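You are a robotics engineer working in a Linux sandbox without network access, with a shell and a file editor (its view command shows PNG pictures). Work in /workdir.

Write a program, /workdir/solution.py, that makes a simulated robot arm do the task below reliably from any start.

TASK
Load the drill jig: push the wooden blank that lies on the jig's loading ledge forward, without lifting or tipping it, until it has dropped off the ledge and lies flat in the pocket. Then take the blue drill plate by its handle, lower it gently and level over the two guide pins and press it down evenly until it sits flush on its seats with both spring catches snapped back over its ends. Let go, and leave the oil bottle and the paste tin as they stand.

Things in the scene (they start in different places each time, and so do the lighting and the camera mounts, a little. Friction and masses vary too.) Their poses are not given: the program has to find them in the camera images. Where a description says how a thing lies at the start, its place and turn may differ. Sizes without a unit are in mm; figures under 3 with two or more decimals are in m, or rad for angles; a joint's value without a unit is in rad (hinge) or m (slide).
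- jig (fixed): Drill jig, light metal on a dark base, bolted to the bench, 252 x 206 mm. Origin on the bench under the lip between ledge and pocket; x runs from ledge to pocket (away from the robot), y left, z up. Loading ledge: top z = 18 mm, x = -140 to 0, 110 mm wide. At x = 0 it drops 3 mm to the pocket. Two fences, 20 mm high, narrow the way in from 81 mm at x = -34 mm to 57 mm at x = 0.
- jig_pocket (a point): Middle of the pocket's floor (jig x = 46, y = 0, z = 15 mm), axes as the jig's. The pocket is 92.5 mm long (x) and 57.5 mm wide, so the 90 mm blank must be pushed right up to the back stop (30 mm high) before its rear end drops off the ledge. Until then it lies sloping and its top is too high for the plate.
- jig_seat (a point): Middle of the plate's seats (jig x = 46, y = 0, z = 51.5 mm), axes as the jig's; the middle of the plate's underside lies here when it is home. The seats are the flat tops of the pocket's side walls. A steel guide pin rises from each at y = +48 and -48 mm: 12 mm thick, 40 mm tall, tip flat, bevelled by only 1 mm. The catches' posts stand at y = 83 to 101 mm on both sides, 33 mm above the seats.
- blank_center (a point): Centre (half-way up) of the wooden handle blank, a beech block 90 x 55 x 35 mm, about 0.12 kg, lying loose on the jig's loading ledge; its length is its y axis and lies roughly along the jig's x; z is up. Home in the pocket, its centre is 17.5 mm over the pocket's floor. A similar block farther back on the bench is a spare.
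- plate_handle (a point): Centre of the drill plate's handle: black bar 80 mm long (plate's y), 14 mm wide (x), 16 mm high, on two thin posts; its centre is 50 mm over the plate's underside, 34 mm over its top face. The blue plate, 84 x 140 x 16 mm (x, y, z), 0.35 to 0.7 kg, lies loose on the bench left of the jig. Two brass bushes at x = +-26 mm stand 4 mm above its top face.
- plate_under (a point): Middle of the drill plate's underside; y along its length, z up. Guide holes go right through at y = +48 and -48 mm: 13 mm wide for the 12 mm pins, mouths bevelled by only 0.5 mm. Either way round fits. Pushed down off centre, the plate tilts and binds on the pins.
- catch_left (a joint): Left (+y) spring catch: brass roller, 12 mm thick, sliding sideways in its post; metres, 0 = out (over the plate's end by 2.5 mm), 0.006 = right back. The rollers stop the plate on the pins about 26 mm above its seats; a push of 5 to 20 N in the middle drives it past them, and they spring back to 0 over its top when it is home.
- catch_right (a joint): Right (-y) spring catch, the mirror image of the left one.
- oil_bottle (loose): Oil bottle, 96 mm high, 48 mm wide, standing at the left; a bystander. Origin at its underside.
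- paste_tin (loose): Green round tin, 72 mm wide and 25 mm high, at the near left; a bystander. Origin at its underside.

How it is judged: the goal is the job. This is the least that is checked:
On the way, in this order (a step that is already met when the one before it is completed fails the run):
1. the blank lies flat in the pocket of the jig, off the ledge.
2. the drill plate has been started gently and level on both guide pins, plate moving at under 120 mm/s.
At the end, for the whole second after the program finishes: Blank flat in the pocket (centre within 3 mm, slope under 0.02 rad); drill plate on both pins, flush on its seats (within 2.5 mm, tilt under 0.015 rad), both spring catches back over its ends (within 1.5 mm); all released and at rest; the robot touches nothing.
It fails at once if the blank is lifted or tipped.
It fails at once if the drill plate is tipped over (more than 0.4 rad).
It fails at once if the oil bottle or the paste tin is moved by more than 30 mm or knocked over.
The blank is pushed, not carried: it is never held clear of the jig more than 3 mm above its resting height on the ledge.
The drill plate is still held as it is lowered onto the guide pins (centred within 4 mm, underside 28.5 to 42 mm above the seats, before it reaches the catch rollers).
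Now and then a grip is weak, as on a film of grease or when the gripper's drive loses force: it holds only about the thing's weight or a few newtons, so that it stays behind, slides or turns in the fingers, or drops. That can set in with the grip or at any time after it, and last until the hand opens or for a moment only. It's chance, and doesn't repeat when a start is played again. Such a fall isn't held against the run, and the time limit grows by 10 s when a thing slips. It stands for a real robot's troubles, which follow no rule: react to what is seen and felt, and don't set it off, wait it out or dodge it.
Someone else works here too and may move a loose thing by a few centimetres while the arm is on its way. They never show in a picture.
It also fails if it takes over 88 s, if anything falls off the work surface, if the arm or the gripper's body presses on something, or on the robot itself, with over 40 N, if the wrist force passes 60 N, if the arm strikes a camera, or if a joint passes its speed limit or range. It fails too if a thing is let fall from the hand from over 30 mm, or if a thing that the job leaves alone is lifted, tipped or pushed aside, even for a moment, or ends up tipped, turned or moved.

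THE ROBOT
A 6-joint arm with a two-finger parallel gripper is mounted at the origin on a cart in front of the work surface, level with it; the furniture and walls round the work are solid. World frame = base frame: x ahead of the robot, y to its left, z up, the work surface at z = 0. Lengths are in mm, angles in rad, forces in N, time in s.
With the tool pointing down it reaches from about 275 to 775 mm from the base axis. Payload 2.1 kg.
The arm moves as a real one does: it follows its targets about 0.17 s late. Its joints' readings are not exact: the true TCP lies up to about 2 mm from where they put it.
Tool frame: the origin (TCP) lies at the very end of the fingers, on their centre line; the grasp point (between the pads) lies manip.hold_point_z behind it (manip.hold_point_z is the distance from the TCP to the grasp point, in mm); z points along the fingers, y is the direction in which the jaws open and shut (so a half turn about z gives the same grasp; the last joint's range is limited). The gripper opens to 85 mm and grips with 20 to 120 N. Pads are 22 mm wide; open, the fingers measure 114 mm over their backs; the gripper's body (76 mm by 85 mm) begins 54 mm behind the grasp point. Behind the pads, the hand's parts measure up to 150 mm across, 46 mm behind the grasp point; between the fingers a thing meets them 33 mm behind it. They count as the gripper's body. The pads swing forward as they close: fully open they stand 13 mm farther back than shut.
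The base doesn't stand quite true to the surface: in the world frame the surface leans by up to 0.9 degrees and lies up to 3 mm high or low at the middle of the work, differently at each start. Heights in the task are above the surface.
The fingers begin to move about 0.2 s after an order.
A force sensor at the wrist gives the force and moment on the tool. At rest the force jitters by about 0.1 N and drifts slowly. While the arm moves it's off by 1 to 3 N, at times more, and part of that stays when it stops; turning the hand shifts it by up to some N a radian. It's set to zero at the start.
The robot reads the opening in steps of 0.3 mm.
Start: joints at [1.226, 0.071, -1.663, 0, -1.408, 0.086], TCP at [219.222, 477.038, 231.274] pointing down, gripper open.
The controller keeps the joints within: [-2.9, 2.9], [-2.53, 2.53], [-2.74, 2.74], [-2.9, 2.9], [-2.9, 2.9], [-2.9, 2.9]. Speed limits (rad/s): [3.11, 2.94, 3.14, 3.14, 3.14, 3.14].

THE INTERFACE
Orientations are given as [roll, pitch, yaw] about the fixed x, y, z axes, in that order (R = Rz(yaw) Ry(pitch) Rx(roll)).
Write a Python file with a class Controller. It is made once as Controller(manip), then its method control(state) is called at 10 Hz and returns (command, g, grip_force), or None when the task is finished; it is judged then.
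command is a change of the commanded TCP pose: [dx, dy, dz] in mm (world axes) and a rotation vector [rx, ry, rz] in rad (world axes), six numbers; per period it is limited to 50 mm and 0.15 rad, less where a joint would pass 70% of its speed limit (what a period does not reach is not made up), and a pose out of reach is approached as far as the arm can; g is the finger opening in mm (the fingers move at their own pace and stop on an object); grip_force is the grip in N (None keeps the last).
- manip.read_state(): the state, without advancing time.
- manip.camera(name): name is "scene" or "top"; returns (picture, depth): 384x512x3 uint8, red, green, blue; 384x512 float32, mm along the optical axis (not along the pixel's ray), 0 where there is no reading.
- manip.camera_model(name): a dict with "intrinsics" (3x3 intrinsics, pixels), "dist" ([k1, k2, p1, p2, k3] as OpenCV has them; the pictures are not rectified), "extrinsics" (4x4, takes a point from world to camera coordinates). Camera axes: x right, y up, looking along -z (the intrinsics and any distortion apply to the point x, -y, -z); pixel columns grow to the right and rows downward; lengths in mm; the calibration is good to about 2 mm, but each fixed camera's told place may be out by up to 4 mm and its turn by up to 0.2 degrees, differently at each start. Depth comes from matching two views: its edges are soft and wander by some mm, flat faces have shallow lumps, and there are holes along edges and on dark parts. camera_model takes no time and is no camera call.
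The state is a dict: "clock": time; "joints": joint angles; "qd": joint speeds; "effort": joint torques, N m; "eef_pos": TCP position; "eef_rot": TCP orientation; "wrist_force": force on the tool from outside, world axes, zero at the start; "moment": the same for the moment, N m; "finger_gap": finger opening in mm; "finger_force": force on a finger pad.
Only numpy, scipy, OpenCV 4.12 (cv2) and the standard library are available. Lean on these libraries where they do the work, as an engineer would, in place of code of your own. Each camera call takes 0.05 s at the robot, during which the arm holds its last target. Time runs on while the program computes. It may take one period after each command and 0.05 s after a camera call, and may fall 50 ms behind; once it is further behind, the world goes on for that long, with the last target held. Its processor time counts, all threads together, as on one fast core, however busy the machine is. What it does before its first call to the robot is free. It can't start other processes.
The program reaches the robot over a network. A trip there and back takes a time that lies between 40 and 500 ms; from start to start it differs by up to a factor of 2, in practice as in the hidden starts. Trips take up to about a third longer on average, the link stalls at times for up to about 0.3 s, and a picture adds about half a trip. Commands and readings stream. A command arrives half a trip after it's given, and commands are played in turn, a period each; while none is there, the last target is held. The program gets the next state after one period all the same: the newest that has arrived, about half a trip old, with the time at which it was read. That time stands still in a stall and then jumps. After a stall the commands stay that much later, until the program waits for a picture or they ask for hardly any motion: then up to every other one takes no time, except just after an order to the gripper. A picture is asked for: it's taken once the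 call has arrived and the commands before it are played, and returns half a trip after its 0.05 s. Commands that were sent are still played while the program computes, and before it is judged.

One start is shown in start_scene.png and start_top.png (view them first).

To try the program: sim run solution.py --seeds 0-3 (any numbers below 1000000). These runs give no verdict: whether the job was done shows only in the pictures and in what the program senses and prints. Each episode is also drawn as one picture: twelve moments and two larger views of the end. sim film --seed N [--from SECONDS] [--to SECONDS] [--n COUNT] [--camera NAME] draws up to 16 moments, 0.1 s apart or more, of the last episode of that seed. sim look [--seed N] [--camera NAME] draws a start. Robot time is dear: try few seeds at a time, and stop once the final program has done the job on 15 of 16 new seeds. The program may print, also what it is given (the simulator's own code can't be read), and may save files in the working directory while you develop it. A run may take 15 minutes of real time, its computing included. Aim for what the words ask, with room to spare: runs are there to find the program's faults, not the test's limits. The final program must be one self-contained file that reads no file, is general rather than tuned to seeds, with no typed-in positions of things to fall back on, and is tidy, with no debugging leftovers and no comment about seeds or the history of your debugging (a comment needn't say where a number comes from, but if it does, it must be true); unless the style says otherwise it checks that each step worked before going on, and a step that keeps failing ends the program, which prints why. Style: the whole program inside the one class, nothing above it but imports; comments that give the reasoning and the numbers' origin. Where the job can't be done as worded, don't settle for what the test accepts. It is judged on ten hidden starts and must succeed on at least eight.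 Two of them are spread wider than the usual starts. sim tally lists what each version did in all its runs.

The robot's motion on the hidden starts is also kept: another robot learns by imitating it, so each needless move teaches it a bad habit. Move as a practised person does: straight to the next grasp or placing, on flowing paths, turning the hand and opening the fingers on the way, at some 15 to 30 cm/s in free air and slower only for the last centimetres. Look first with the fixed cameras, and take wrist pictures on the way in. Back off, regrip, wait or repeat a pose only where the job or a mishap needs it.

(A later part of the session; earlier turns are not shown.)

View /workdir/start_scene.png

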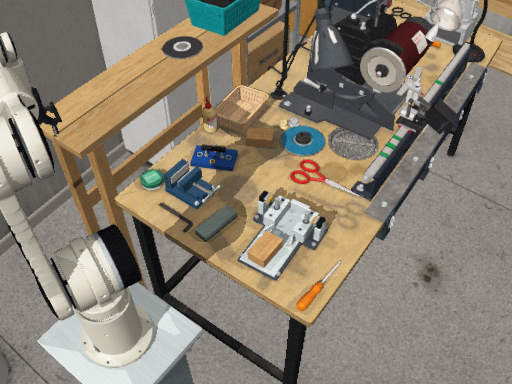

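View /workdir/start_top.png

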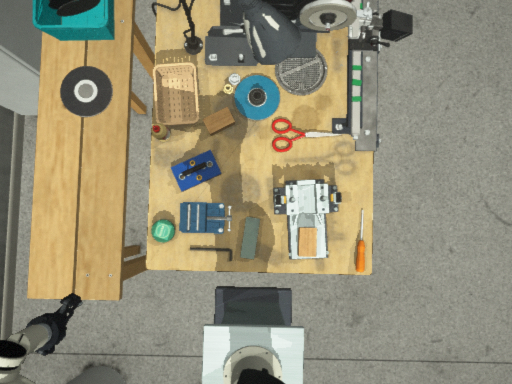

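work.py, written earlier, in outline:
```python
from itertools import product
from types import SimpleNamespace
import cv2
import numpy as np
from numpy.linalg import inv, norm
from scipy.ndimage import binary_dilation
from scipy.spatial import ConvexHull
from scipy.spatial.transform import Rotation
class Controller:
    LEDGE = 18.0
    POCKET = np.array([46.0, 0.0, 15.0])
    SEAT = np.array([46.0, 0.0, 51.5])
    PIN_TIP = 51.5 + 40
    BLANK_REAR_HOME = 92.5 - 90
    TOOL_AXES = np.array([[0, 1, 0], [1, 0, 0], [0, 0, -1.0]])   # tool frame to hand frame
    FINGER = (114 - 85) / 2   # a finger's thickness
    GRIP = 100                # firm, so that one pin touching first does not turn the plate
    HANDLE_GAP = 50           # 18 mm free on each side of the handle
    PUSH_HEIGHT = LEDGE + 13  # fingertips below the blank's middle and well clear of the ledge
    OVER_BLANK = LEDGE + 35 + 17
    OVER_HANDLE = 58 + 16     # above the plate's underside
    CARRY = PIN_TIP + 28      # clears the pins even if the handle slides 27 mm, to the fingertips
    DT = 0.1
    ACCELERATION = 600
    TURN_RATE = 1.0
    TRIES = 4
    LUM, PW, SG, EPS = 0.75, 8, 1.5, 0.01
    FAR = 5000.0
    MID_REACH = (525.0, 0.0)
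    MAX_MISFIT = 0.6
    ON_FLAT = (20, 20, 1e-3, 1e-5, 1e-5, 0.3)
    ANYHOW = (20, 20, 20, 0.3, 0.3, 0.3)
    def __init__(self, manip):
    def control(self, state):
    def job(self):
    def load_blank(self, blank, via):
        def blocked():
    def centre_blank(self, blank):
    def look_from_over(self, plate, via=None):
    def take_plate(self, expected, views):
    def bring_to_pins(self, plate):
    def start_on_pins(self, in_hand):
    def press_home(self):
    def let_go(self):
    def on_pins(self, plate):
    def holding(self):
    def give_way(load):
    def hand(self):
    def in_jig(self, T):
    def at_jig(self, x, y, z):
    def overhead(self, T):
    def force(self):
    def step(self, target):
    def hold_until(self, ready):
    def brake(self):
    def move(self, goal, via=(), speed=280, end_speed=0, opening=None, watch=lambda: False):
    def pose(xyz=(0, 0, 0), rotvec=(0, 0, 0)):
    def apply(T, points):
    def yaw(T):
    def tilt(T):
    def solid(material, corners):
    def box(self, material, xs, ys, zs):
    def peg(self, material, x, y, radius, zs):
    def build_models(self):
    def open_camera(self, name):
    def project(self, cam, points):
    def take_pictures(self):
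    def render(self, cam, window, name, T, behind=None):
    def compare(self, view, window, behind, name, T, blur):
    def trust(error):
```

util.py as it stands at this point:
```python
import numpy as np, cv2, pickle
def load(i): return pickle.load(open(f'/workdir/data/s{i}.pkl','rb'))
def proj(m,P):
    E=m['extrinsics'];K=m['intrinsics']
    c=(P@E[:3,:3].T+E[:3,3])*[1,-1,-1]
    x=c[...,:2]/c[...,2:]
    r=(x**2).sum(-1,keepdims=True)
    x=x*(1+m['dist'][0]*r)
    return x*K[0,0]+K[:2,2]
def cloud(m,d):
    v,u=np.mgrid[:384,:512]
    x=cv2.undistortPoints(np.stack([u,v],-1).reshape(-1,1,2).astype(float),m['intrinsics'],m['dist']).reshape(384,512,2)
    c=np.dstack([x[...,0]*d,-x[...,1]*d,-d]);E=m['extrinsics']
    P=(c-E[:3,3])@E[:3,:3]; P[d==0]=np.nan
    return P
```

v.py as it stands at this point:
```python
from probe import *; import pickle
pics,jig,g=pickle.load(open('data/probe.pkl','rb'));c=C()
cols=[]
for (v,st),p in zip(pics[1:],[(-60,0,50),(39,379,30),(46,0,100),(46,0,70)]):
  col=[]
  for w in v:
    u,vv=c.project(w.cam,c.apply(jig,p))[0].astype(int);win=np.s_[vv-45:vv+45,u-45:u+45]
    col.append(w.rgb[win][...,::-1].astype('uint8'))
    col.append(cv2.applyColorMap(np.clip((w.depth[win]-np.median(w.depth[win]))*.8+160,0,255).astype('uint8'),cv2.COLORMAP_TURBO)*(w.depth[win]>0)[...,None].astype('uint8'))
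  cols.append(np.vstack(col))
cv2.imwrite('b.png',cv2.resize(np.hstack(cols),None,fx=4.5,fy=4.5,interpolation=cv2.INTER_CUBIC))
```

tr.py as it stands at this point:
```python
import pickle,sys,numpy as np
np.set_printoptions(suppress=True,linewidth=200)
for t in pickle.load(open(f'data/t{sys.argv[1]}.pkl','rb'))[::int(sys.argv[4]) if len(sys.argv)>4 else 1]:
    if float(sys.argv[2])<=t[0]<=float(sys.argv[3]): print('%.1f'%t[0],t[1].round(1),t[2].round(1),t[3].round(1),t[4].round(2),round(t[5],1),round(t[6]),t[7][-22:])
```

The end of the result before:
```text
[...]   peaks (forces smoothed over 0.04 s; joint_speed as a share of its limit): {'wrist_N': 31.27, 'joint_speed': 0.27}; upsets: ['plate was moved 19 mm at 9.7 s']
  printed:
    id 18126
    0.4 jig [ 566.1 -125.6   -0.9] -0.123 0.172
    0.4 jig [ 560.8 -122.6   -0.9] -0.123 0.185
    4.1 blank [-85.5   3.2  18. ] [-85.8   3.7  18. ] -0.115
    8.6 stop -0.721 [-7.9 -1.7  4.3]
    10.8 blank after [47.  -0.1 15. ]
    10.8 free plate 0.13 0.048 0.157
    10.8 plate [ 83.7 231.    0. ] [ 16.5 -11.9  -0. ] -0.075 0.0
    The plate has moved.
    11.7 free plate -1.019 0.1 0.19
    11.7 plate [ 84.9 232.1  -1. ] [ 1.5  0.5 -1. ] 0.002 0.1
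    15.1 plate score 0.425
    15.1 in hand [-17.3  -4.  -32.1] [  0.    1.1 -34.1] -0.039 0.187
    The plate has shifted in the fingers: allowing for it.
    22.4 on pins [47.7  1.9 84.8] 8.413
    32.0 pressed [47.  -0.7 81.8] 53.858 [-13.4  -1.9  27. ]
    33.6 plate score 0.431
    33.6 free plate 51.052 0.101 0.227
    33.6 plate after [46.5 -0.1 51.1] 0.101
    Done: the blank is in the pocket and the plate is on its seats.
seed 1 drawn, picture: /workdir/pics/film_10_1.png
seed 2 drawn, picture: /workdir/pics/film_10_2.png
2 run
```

```bash
cd /workdir; cat > off.py <<'E'
from work import *; from util import load; import pickle,time
np.set_printoptions(suppress=True,linewidth=200)
class O(Controller):
    quiet=False
    def log(s,*a):
        if not s.quiet: print('   ',*[np.round(np.float64(x),3 if np.ndim(x)==0 else 1) if not isinstance(x,str) else x for x in a])
d=load(0);c=O(SimpleNamespace(camera_model=lambda n:d[n+'_m'],hold_point_z=18.7))
_c={}
def rec(id):
    if id not in _c:_c[id]=pickle.load(open(f'data/r{id}.pkl','rb'))
    return _c[id]
def get(id,k):
    vs,c.state,c.jig,c.ground=rec(id)[0][k];out=[]
    for cam,(rgb,depth,place,ob) in zip(c.cams,vs):
        cam.place=place;cam.other_blue=ob
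        out.append(SimpleNamespace(cam=cam,rgb=rgb,depth=depth,points=cv2.transform(cam.rays*depth[...,None],place[:3])))
    return out
def six(T): return np.r_[T[:3,3].round(1),Rotation.from_matrix(T[:3,:3]).as_rotvec().round(3)]
E
cat > v.py <<'E'
from off import *
cols=[]
for id in(4601,18126):
  w=rec(id)[1]['wig']
  for ax in(0,1): print(w[w[:,0]==ax][:,1:].round(2).T)
  for k in(-3,-2,-1):
    v=get(id,k);col=[];p=c.spot_plate(v);print(id,k,six(inv(c.jig)@p))
    T=p
    for i in range(3):
      T,m=c.fit(v,'plate',T,c.ANYHOW,c.loaded_jig(),*([(.3,)*8] if i else []));print('     ',six(inv(c.jig)@T),m)
    for w in v:
      u,vv=c.project(w.cam,p[:3,3])[0].astype(int);win=np.s_[vv-45:vv+35,u-40:u+40]
      col+=[w.rgb[win][...,::-1],np.dstack([c.blue(w)[win]*255]*2+[(w.depth[win]>0)*120])]
    cols.append(np.vstack(col))
cv2.imwrite('b.png',cv2.resize(np.hstack(cols).clip(0,255).astype('uint8'),None,fx=4,fy=4,interpolation=cv2.INTER_CUBIC))
E
python3 v.py; python3 tr.py 18126 15 22.6
```

View /workdir/b.png

```text
[[46.04 46.03 46.03 46.01 46.24 46.46 46.7  46.79 46.79 46.78 46.64 46.47 46.29 46.11 45.91 45.62 45.15 44.89 44.83 44.84 44.99 45.39 45.76]
 [ 0.41  0.39  0.39  0.27  0.74  1.05  1.41  1.6   1.59  1.55  1.09  0.9   0.7   0.5   0.27  0.01 -0.01 -0.26 -0.21 -0.12 -0.01 -0.   -0.01]]
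[[ 0.94  0.94  0.92  0.99  1.29  1.67  1.92  2.07  2.08  2.08  2.03  1.87  1.69  1.35  0.96  0.53  0.18 -0.03 -0.05 -0.05 -0.02  0.2   0.51]
 [ 0.01  0.02  0.02 -0.03 -0.25 -0.65 -0.98 -1.21 -1.21 -1.21 -0.92 -0.6  -0.33 -0.11  0.09  0.29  0.54  0.82  0.85  0.85  0.61  0.3   0.16]]
    plate score 0.553
4601 -3 [ 90.7   218.4    -1.4     0.022  -0.001  -0.255]
      [ 93.9   222.5    -0.7     0.017  -0.031  -0.239] 0.12584160328515598
      [ 93.5   222.6    -0.3    -0.008  -0.002  -0.246] 0.10915222152915656
      [ 93.3   222.6    -0.2    -0.012   0.01   -0.246] 0.11080401069582081
    plate score 0.459
4601 -2 [ 37.4    -1.    117.6     0.069  -0.01    0.065]
      [ 48.1     1.    115.5     0.009  -0.158   0.011] 0.21777130526054939
      [ 49.8     1.6   114.9    -0.003  -0.149   0.001] 0.21807083852501266
      [ 50.      1.5   115.9    -0.01   -0.121  -0.003] 0.2142518601915632
    plate score 0.44
4601 -1 [40.    -2.6   49.1   -0.03  -0.075  0.065]
      [47.    -0.4   48.8    0.022 -0.115  0.03 ] 0.2140337954795369
      [47.6   -0.2   48.7    0.027 -0.114  0.023] 0.20938166871687475
      [47.6   -0.1   48.8    0.027 -0.112  0.023] 0.20914456573161203
[[47.8  47.76 47.71 47.65 47.77 48.48 48.95 49.14 49.17 49.17 48.93 48.57 48.11 47.68 47.46 47.23 47.04 46.86 46.85 46.85 46.96 47.04 47.22]
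 [-0.01  0.   -0.02 -0.12  0.   -0.01  0.16  0.35  0.38  0.39  0.04 -0.01  0.   -0.09 -0.35 -0.63 -1.   -1.38 -1.34 -1.34 -0.92 -0.79 -0.54]]
[[-0.42 -0.42 -0.43 -0.43 -0.38 -0.02  0.3   0.55  0.71  0.71  0.71  0.61  0.42  0.12 -0.32 -0.82 -1.27 -1.52 -1.67 -1.68 -1.67 -1.59 -1.39]
 [-0.07 -0.06 -0.05 -0.05 -0.11 -0.26 -0.49 -0.77 -0.96 -0.95 -0.94 -0.67 -0.46 -0.18 -0.05  0.    0.2   0.49  0.65  0.6   0.59  0.4   0.17]]
    plate score 0.584
18126 -3 [ 77.1   226.5     0.1     0.06   -0.011   0.483]
      [ 84.9   232.1    -1.      0.067  -0.075   0.411] 0.19041547641138065
      [ 84.6   231.7    -0.6     0.037  -0.032   0.412] 0.16799018038725347
      [ 84.5   231.5    -0.6     0.02   -0.013   0.411] 0.16083352540406184
    plate score 0.425
18126 -2 [ 28.8    -3.    118.8    -0.047   0.09    0.082]
      [ 38.8    -2.8   122.8    -0.034  -0.101  -0.006] 0.25556652466919655
      [ 43.8     0.3   118.9    -0.057  -0.112  -0.057] 0.24083235971536943
      [ 46.5     2.6   116.1    -0.056  -0.054  -0.059] 0.20954439070235184
    plate score 0.431
18126 -1 [42.3   -2.4   55.1    0.043 -0.176  0.004]
      [46.5   -0.1   51.1    0.036 -0.094 -0.003] 0.22737450159693903
      [48.5    1.6   48.6    0.042 -0.075  0.001] 0.21416101529931686
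      [48.6    1.8   48.5    0.042 -0.069  0.001] 0.21379995268087454
15.4 [ 46.   -1.  141.9] [ 46.1   0.3 151. ] [-0.   0.2 -4.6] [0.   0.   0.01] 12.1 98 ins/start_on_pins/move
15.5 [ 46.   -1.5 137.4] [ 46.   0. 151.] [-0.1  0.8 -4.5] [ 0.03 -0.02 -0.  ] 12.1 98 ins/start_on_pins/move
15.6 [ 46.   -2.1 132.9] [ 46.2  -0.3 149.5] [-0.5 -0.1 -4.1] [ 0.01 -0.01  0.01] 12.1 98 ins/start_on_pins/move
15.7 [ 46.   -2.5 129.5] [ 46.1  -0.8 145.5] [ 0.3  0.1 -3.9] [-0.01  0.    0.  ] 12.1 98 ins/start_on_pins/move
15.8 [ 46.   -2.5 129.5] [ 45.9  -1.4 140.6] [ 0.   0.9 -3.9] [-0.02  0.01 -0.  ] 12.1 98 _to_pins/start_on_pins
15.9 [ 46.   -2.5 129.5] [ 45.9  -1.9 135.9] [ 0.5  1.  -4.7] [-0.04 -0.    0.01] 12.1 98 _to_pins/start_on_pins
16.0 [ 46.   -2.5 129.5] [ 45.8  -2.4 132. ] [-0.1 -0.8 -5. ] [-0.05 -0.01 -0.01] 12.1 98 _to_pins/start_on_pins
16.1 [ 46.   -2.5 128.8] [ 45.8  -2.7 130.1] [-0.4  0.1 -4.8] [-0.07  0.01 -0.  ] 12.1 98 _to_pins/start_on_pins
16.2 [ 46.   -2.5 128.1] [ 46.   -2.5 129.9] [-0.   0.  -4.6] [-0.05 -0.01  0.01] 12.1 98 _to_pins/start_on_pins
16.3 [ 46.   -2.5 127.4] [ 46.1  -2.4 129.9] [ 0.2 -0.1 -4.7] [-0.06  0.   -0.  ] 12.1 98 _to_pins/start_on_pins
16.4 [ 46.   -2.5 127.1] [ 46.2  -2.4 129.6] [ 0.4 -0.1 -4.8] [-0.05  0.    0.  ] 12.1 98 _to_pins/start_on_pins
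16.5 [ 46.   -2.5 126.4] [ 46.1  -2.4 128.9] [ 0.6 -0.3 -4.8] [-0.06 -0.   -0.  ] 12.1 98 _to_pins/start_on_pins
16.6 [ 46.   -2.5 125.7] [ 46.1  -2.4 128.2] [ 0.4 -0.2 -4.6] [-0.06  0.   -0.01] 12.1 98 _to_pins/start_on_pins
16.7 [ 46.   -2.5 125.1] [ 46.   -2.4 127.5] [-0.1  0.1 -4.7] [-0.06  0.01 -0.01] 12.1 98 _to_pins/start_on_pins
16.8 [ 46.   -2.5 124.6] [ 46.1  -2.4 127.1] [ 0.1 -0.4 -4.9] [-0.07 -0.   -0.  ] 12.1 98 _to_pins/start_on_pins
16.8 [ 46.   -2.5 124.6] [ 46.1  -2.4 127.1] [ 0.1 -0.4 -4.9] [-0.07 -0.   -0.  ] 12.1 98 _to_pins/start_on_pins
17.0 [ 46.   -2.5 123.9] [ 46.   -2.4 125.7] [ 0.4 -0.6 -5.1] [-0.06  0.01 -0.01] 12.1 98 _to_pins/start_on_pins
17.1 [ 46.   -2.5 123.2] [ 46.   -2.4 125.3] [ 0.1  0.1 -5.1] [-0.05  0.   -0.01] 12.1 98 _to_pins/start_on_pins
17.2 [ 46.   -2.5 122.5] [ 46.1  -2.4 125. ] [-0.  -0.2 -5.1] [-0.06  0.01 -0.01] 12.1 98 _to_pins/start_on_pins
17.3 [ 46.   -2.5 122. ] [ 46.1  -2.4 124.5] [-0.2 -0.4 -3.1] [-0.01  0.02  0.01] 12.1 98 _to_pins/start_on_pins
17.4 [ 46.   -2.5 122.9] [ 46.2  -2.5 124.2] [-0.9 -0.4  0.2] [0.11 0.12 0.03] 12.1 98 _to_pins/start_on_pins
17.5 [ 46.   -2.5 122.9] [ 46.4  -2.5 124.1] [-1.6 -0.2  5.6] [0.26 0.36 0.04] 12.1 99 _to_pins/start_on_pins
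17.6 [ 46.   -2.5 122.9] [ 46.5  -2.5 124. ] [-2.  -0.2  8.4] [0.32 0.43 0.03] 12.1 100 _to_pins/start_on_pins
17.7 [ 45.9  -2.5 122.9] [ 46.6  -2.5 124. ] [-2.1 -0.2  8. ] [0.3  0.4  0.03] 12.1 100 _to_pins/start_on_pins
17.8 [ 45.9  -2.5 123.1] [ 46.6  -2.5 124. ] [-2.1 -0.2  8. ] [0.3  0.4  0.04] 12.1 100 _to_pins/start_on_pins
17.9 [ 45.9  -1.7 123.3] [ 46.6  -2.5 124. ] [-2.3  0.   7.9] [0.3  0.4  0.03] 12.1 100 _to_pins/start_on_pins
18.0 [ 46.7  -1.5 123.4] [ 46.6  -2.5 124. ] [-1.9 -0.2  7.9] [0.29 0.4  0.04] 12.1 100 _to_pins/start_on_pins
18.1 [ 47.3  -2.  123.6] [ 46.6  -2.5 124. ] [-2.1  0.   7.9] [0.3  0.4  0.04] 12.1 100 _to_pins/start_on_pins
18.2 [ 47.5  -2.7 123.7] [ 46.6  -2.5 124. ] [-2.2 -0.2  8.1] [0.31 0.39 0.05] 12.1 100 _to_pins/start_on_pins
18.3 [ 47.3  -3.5 123.9] [ 46.6  -2.5 124. ] [-1.9 -1.1  6.7] [0.1  0.4  0.07] 12.1 99 _to_pins/start_on_pins
18.4 [ 46.9  -4.1 124. ] [ 46.9  -2.5 124. ] [-1.6  0.1  4.7] [0.26 0.34 0.03] 12.1 99 _to_pins/start_on_pins
18.5 [ 46.3  -4.4 124. ] [ 47.3  -2.5 124. ] [-1.6  0.8  3.8] [0.29 0.27 0.03] 12.1 99 _to_pins/start_on_pins
18.6 [ 45.6  -4.6 124.1] [ 47.4  -2.7 124. ] [-0.5  1.6  2.9] [0.48 0.04 0.01] 12.1 99 _to_pins/start_on_pins
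18.7 [ 44.9  -4.5 124.1] [ 47.4  -3.2 124. ] [0.4 1.4 4.1] [ 0.49 -0.12  0.  ] 12.1 99 _to_pins/start_on_pins
18.8 [ 44.2  -4.1 124.2] [ 47.3  -3.9 124. ] [1.  1.6 3.4] [ 0.41 -0.24  0.  ] 12.1 99 _to_pins/start_on_pins
18.9 [ 43.7  -3.6 124.2] [ 46.5  -4.3 124.1] [1.6 0.7 3.1] [ 0.23 -0.39 -0.03] 12.1 99 _to_pins/start_on_pins
19.0 [ 43.4  -3.  124.3] [ 45.8  -4.4 124.2] [1.5 0.8 2.6] [ 0.17 -0.37 -0.03] 12.1 99 _to_pins/start_on_pins
19.0 [ 43.2  -2.3 124.3] [ 45.8  -4.4 124.2] [1.5 0.8 2.6] [ 0.17 -0.37 -0.03] 12.1 99 _to_pins/start_on_pins
19.2 [ 43.3  -1.6 124.3] [ 44.   -4.3 124.3] [ 0.8 -0.2  1.7] [ 0.1  -0.3  -0.03] 12.1 98 _to_pins/start_on_pins
19.3 [ 43.5  -0.9 124.3] [ 43.6  -4.2 124.3] [ 1.  -0.7  1.7] [-0.01 -0.23 -0.02] 12.1 98 _to_pins/start_on_pins
19.4 [ 43.9  -0.3 124.3] [ 43.4  -3.7 124.3] [ 0.6 -1.2  1.9] [-0.05 -0.14 -0.02] 12.1 99 _to_pins/start_on_pins
19.5 [ 44.4   0.2 124.3] [ 43.2  -2.9 124.4] [ 0.7 -1.2  1.1] [-0.04 -0.09 -0.01] 12.1 98 _to_pins/start_on_pins
19.6 [ 45.    0.5 124.3] [ 43.1  -2.1 124.4] [-0.2 -1.3  1.1] [-0.03 -0.03 -0.01] 12.1 98 _to_pins/start_on_pins
19.7 [ 45.7   0.7 124.3] [ 43.2  -1.3 124.4] [-0.3 -1.3  1.1] [-0.03 -0.02 -0.01] 12.1 98 _to_pins/start_on_pins
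19.8 [ 46.4   0.8 124.3] [ 43.3  -0.6 124.4] [-0.2 -1.2  1.3] [-0.01 -0.   -0.  ] 12.1 98 _to_pins/start_on_pins
19.9 [ 47.1   0.6 124.2] [ 43.7  -0.  124.5] [-1.  -0.3 -1.7] [0.05 0.1  0.03] 12.1 98 _to_pins/start_on_pins
20.0 [ 47.8   0.4 124.1] [ 44.6   0.4 124.4] [-0.5 -0.6 -1.8] [0.08 0.11 0.04] 12.1 98 _to_pins/start_on_pins
20.1 [ 48.4  -0.  124.1] [ 45.3   0.7 124.4] [-0.7 -0.3 -2. ] [0.09 0.11 0.03] 12.1 98 _to_pins/start_on_pins
20.2 [ 46.    0.8 123.4] [ 46.    0.8 124.3] [-0.7  0.2 -2.1] [0.11 0.1  0.02] 12.1 98 _to_pins/start_on_pins
20.3 [ 46.    0.8 122.7] [ 46.8   0.8 124.3] [-0.7 -0.3 -2.4] [0.11 0.09 0.03] 12.1 98 _to_pins/start_on_pins
20.4 [ 46.    0.8 122. ] [ 47.4   0.7 124.2] [-0.3  0.1 -2.7] [0.09 0.07 0.02] 12.1 98 _to_pins/start_on_pins
20.5 [ 46.    0.8 121.6] [ 47.9   0.7 124.1] [-0.  -0.4 -2.4] [ 0. -0.  0.] 12.1 98 _to_pins/start_on_pins
20.6 [ 46.1   0.8 122.6] [ 47.6   0.7 123.9] [ 1.3 -0.1  2.4] [ 0.09 -0.33 -0.03] 12.1 99 _to_pins/start_on_pins
20.7 [ 46.1   0.8 122.6] [ 47.2   0.7 123.9] [2.5 0.2 3.6] [ 0.1  -0.57 -0.08] 12.1 99 _to_pins/start_on_pins
20.8 [ 46.1   0.8 122.6] [ 47.2   0.7 123.7] [ 2.2 -0.2  8.5] [ 0.16 -0.54 -0.08] 12.1 99 _to_pins/start_on_pins
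20.9 [ 46.2   0.8 122.6] [ 47.2   0.7 123.7] [ 1.6 -0.3  9.8] [ 0.2  -0.43 -0.07] 12.1 99 _to_pins/start_on_pins
21.0 [ 46.2   0.8 122.7] [ 47.2   0.7 123.7] [1.6 0.1 7.4] [ 0.2  -0.42 -0.07] 12.1 99 _to_pins/start_on_pins
21.1 [ 46.9   0.5 122.9] [ 47.2   0.7 123.7] [1.8 0.3 7.3] [ 0.2  -0.4  -0.06] 12.1 99 _to_pins/start_on_pins
21.2 [ 47.6   0.  123. ] [ 47.2   0.7 123.7] [ 1.5 -0.   7.2] [ 0.19 -0.4  -0.06] 12.1 99 _to_pins/start_on_pins
21.3 [ 48.2  -0.5 123.2] [ 47.2   0.7 123.7] [1.5 0.3 7.2] [ 0.18 -0.45 -0.06] 12.1 99 _to_pins/start_on_pins
21.4 [ 48.6  -1.2 123.2] [ 47.2   0.7 123.8] [1.8 0.1 2.6] [ 0.15 -0.42 -0.06] 12.1 99 _to_pins/start_on_pins
21.5 [ 49.   -1.9 123.3] [ 47.4   0.7 123.8] [0.8 1.4 4. ] [ 0.43 -0.18 -0.05] 12.1 99 _to_pins/start_on_pins
21.6 [ 49.2  -2.7 123.3] [ 47.7   0.2 123.7] [-0.5 -0.1  1.6] [ 0.23 -0.    0.03] 12.1 98 _to_pins/start_on_pins
21.7 [ 47.7  -0.6 122.6] [ 47.7  -0.6 122.4] [ 0.6 -0.2 -4.4] [-0.05 -0.18 -0.05] 12.1 98 _to_pins/start_on_pins
21.8 [ 47.7  -0.6 121.9] [ 48.1  -1.3 122.3] [ 0.5  0.6 -5.3] [ 0.14 -0.12 -0.03] 12.1 98 _to_pins/start_on_pins
21.9 [ 47.7  -0.5 121.2] [ 48.5  -1.8 122.7] [-0.   2.4 -5.2] [ 0.62 -0.02 -0.05] 12.1 98 _to_pins/start_on_pins
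22.0 [ 47.7  -0.5 120.5] [ 48.3  -1.7 122.6] [ 1.2  1.5 -4.5] [ 0.41 -0.21 -0.05] 12.1 98 _to_pins/start_on_pins
22.1 [ 47.7  -0.5 119.8] [ 47.9  -1.3 122.2] [ 1.1  0.3 -4.7] [ 0.1  -0.22 -0.06] 12.1 98 _to_pins/start_on_pins
22.2 [ 47.7  -0.5 119.2] [ 47.7  -1.  121.7] [ 0.6  0.2 -4.6] [ 0.01 -0.17 -0.03] 12.1 98 _to_pins/start_on_pins
22.3 [ 47.7  -0.5 118.8] [ 47.7  -0.8 121.3] [ 0.6  0.2 -4.7] [-0.03 -0.09 -0.02] 12.1 98 _to_pins/start_on_pins
22.4 [ 47.7  -0.5 118.8] [ 47.7  -0.7 120.9] [ 0.2 -0.4 -4.7] [-0.05  0.01  0.  ] 12.1 98 press_home
22.5 [ 48.1  -0.5 118.8] [ 47.8  -0.6 120.5] [-0.1 -0.6 -5.1] [-0.05  0.   -0.  ] 12.1 98 press_home
22.6 [ 48.5  -0.5 118.8] [ 47.8  -0.6 119.8] [ 0.1 -1.  -5.2] [-0.06  0.01  0.  ] 12.1 98 press_home
```

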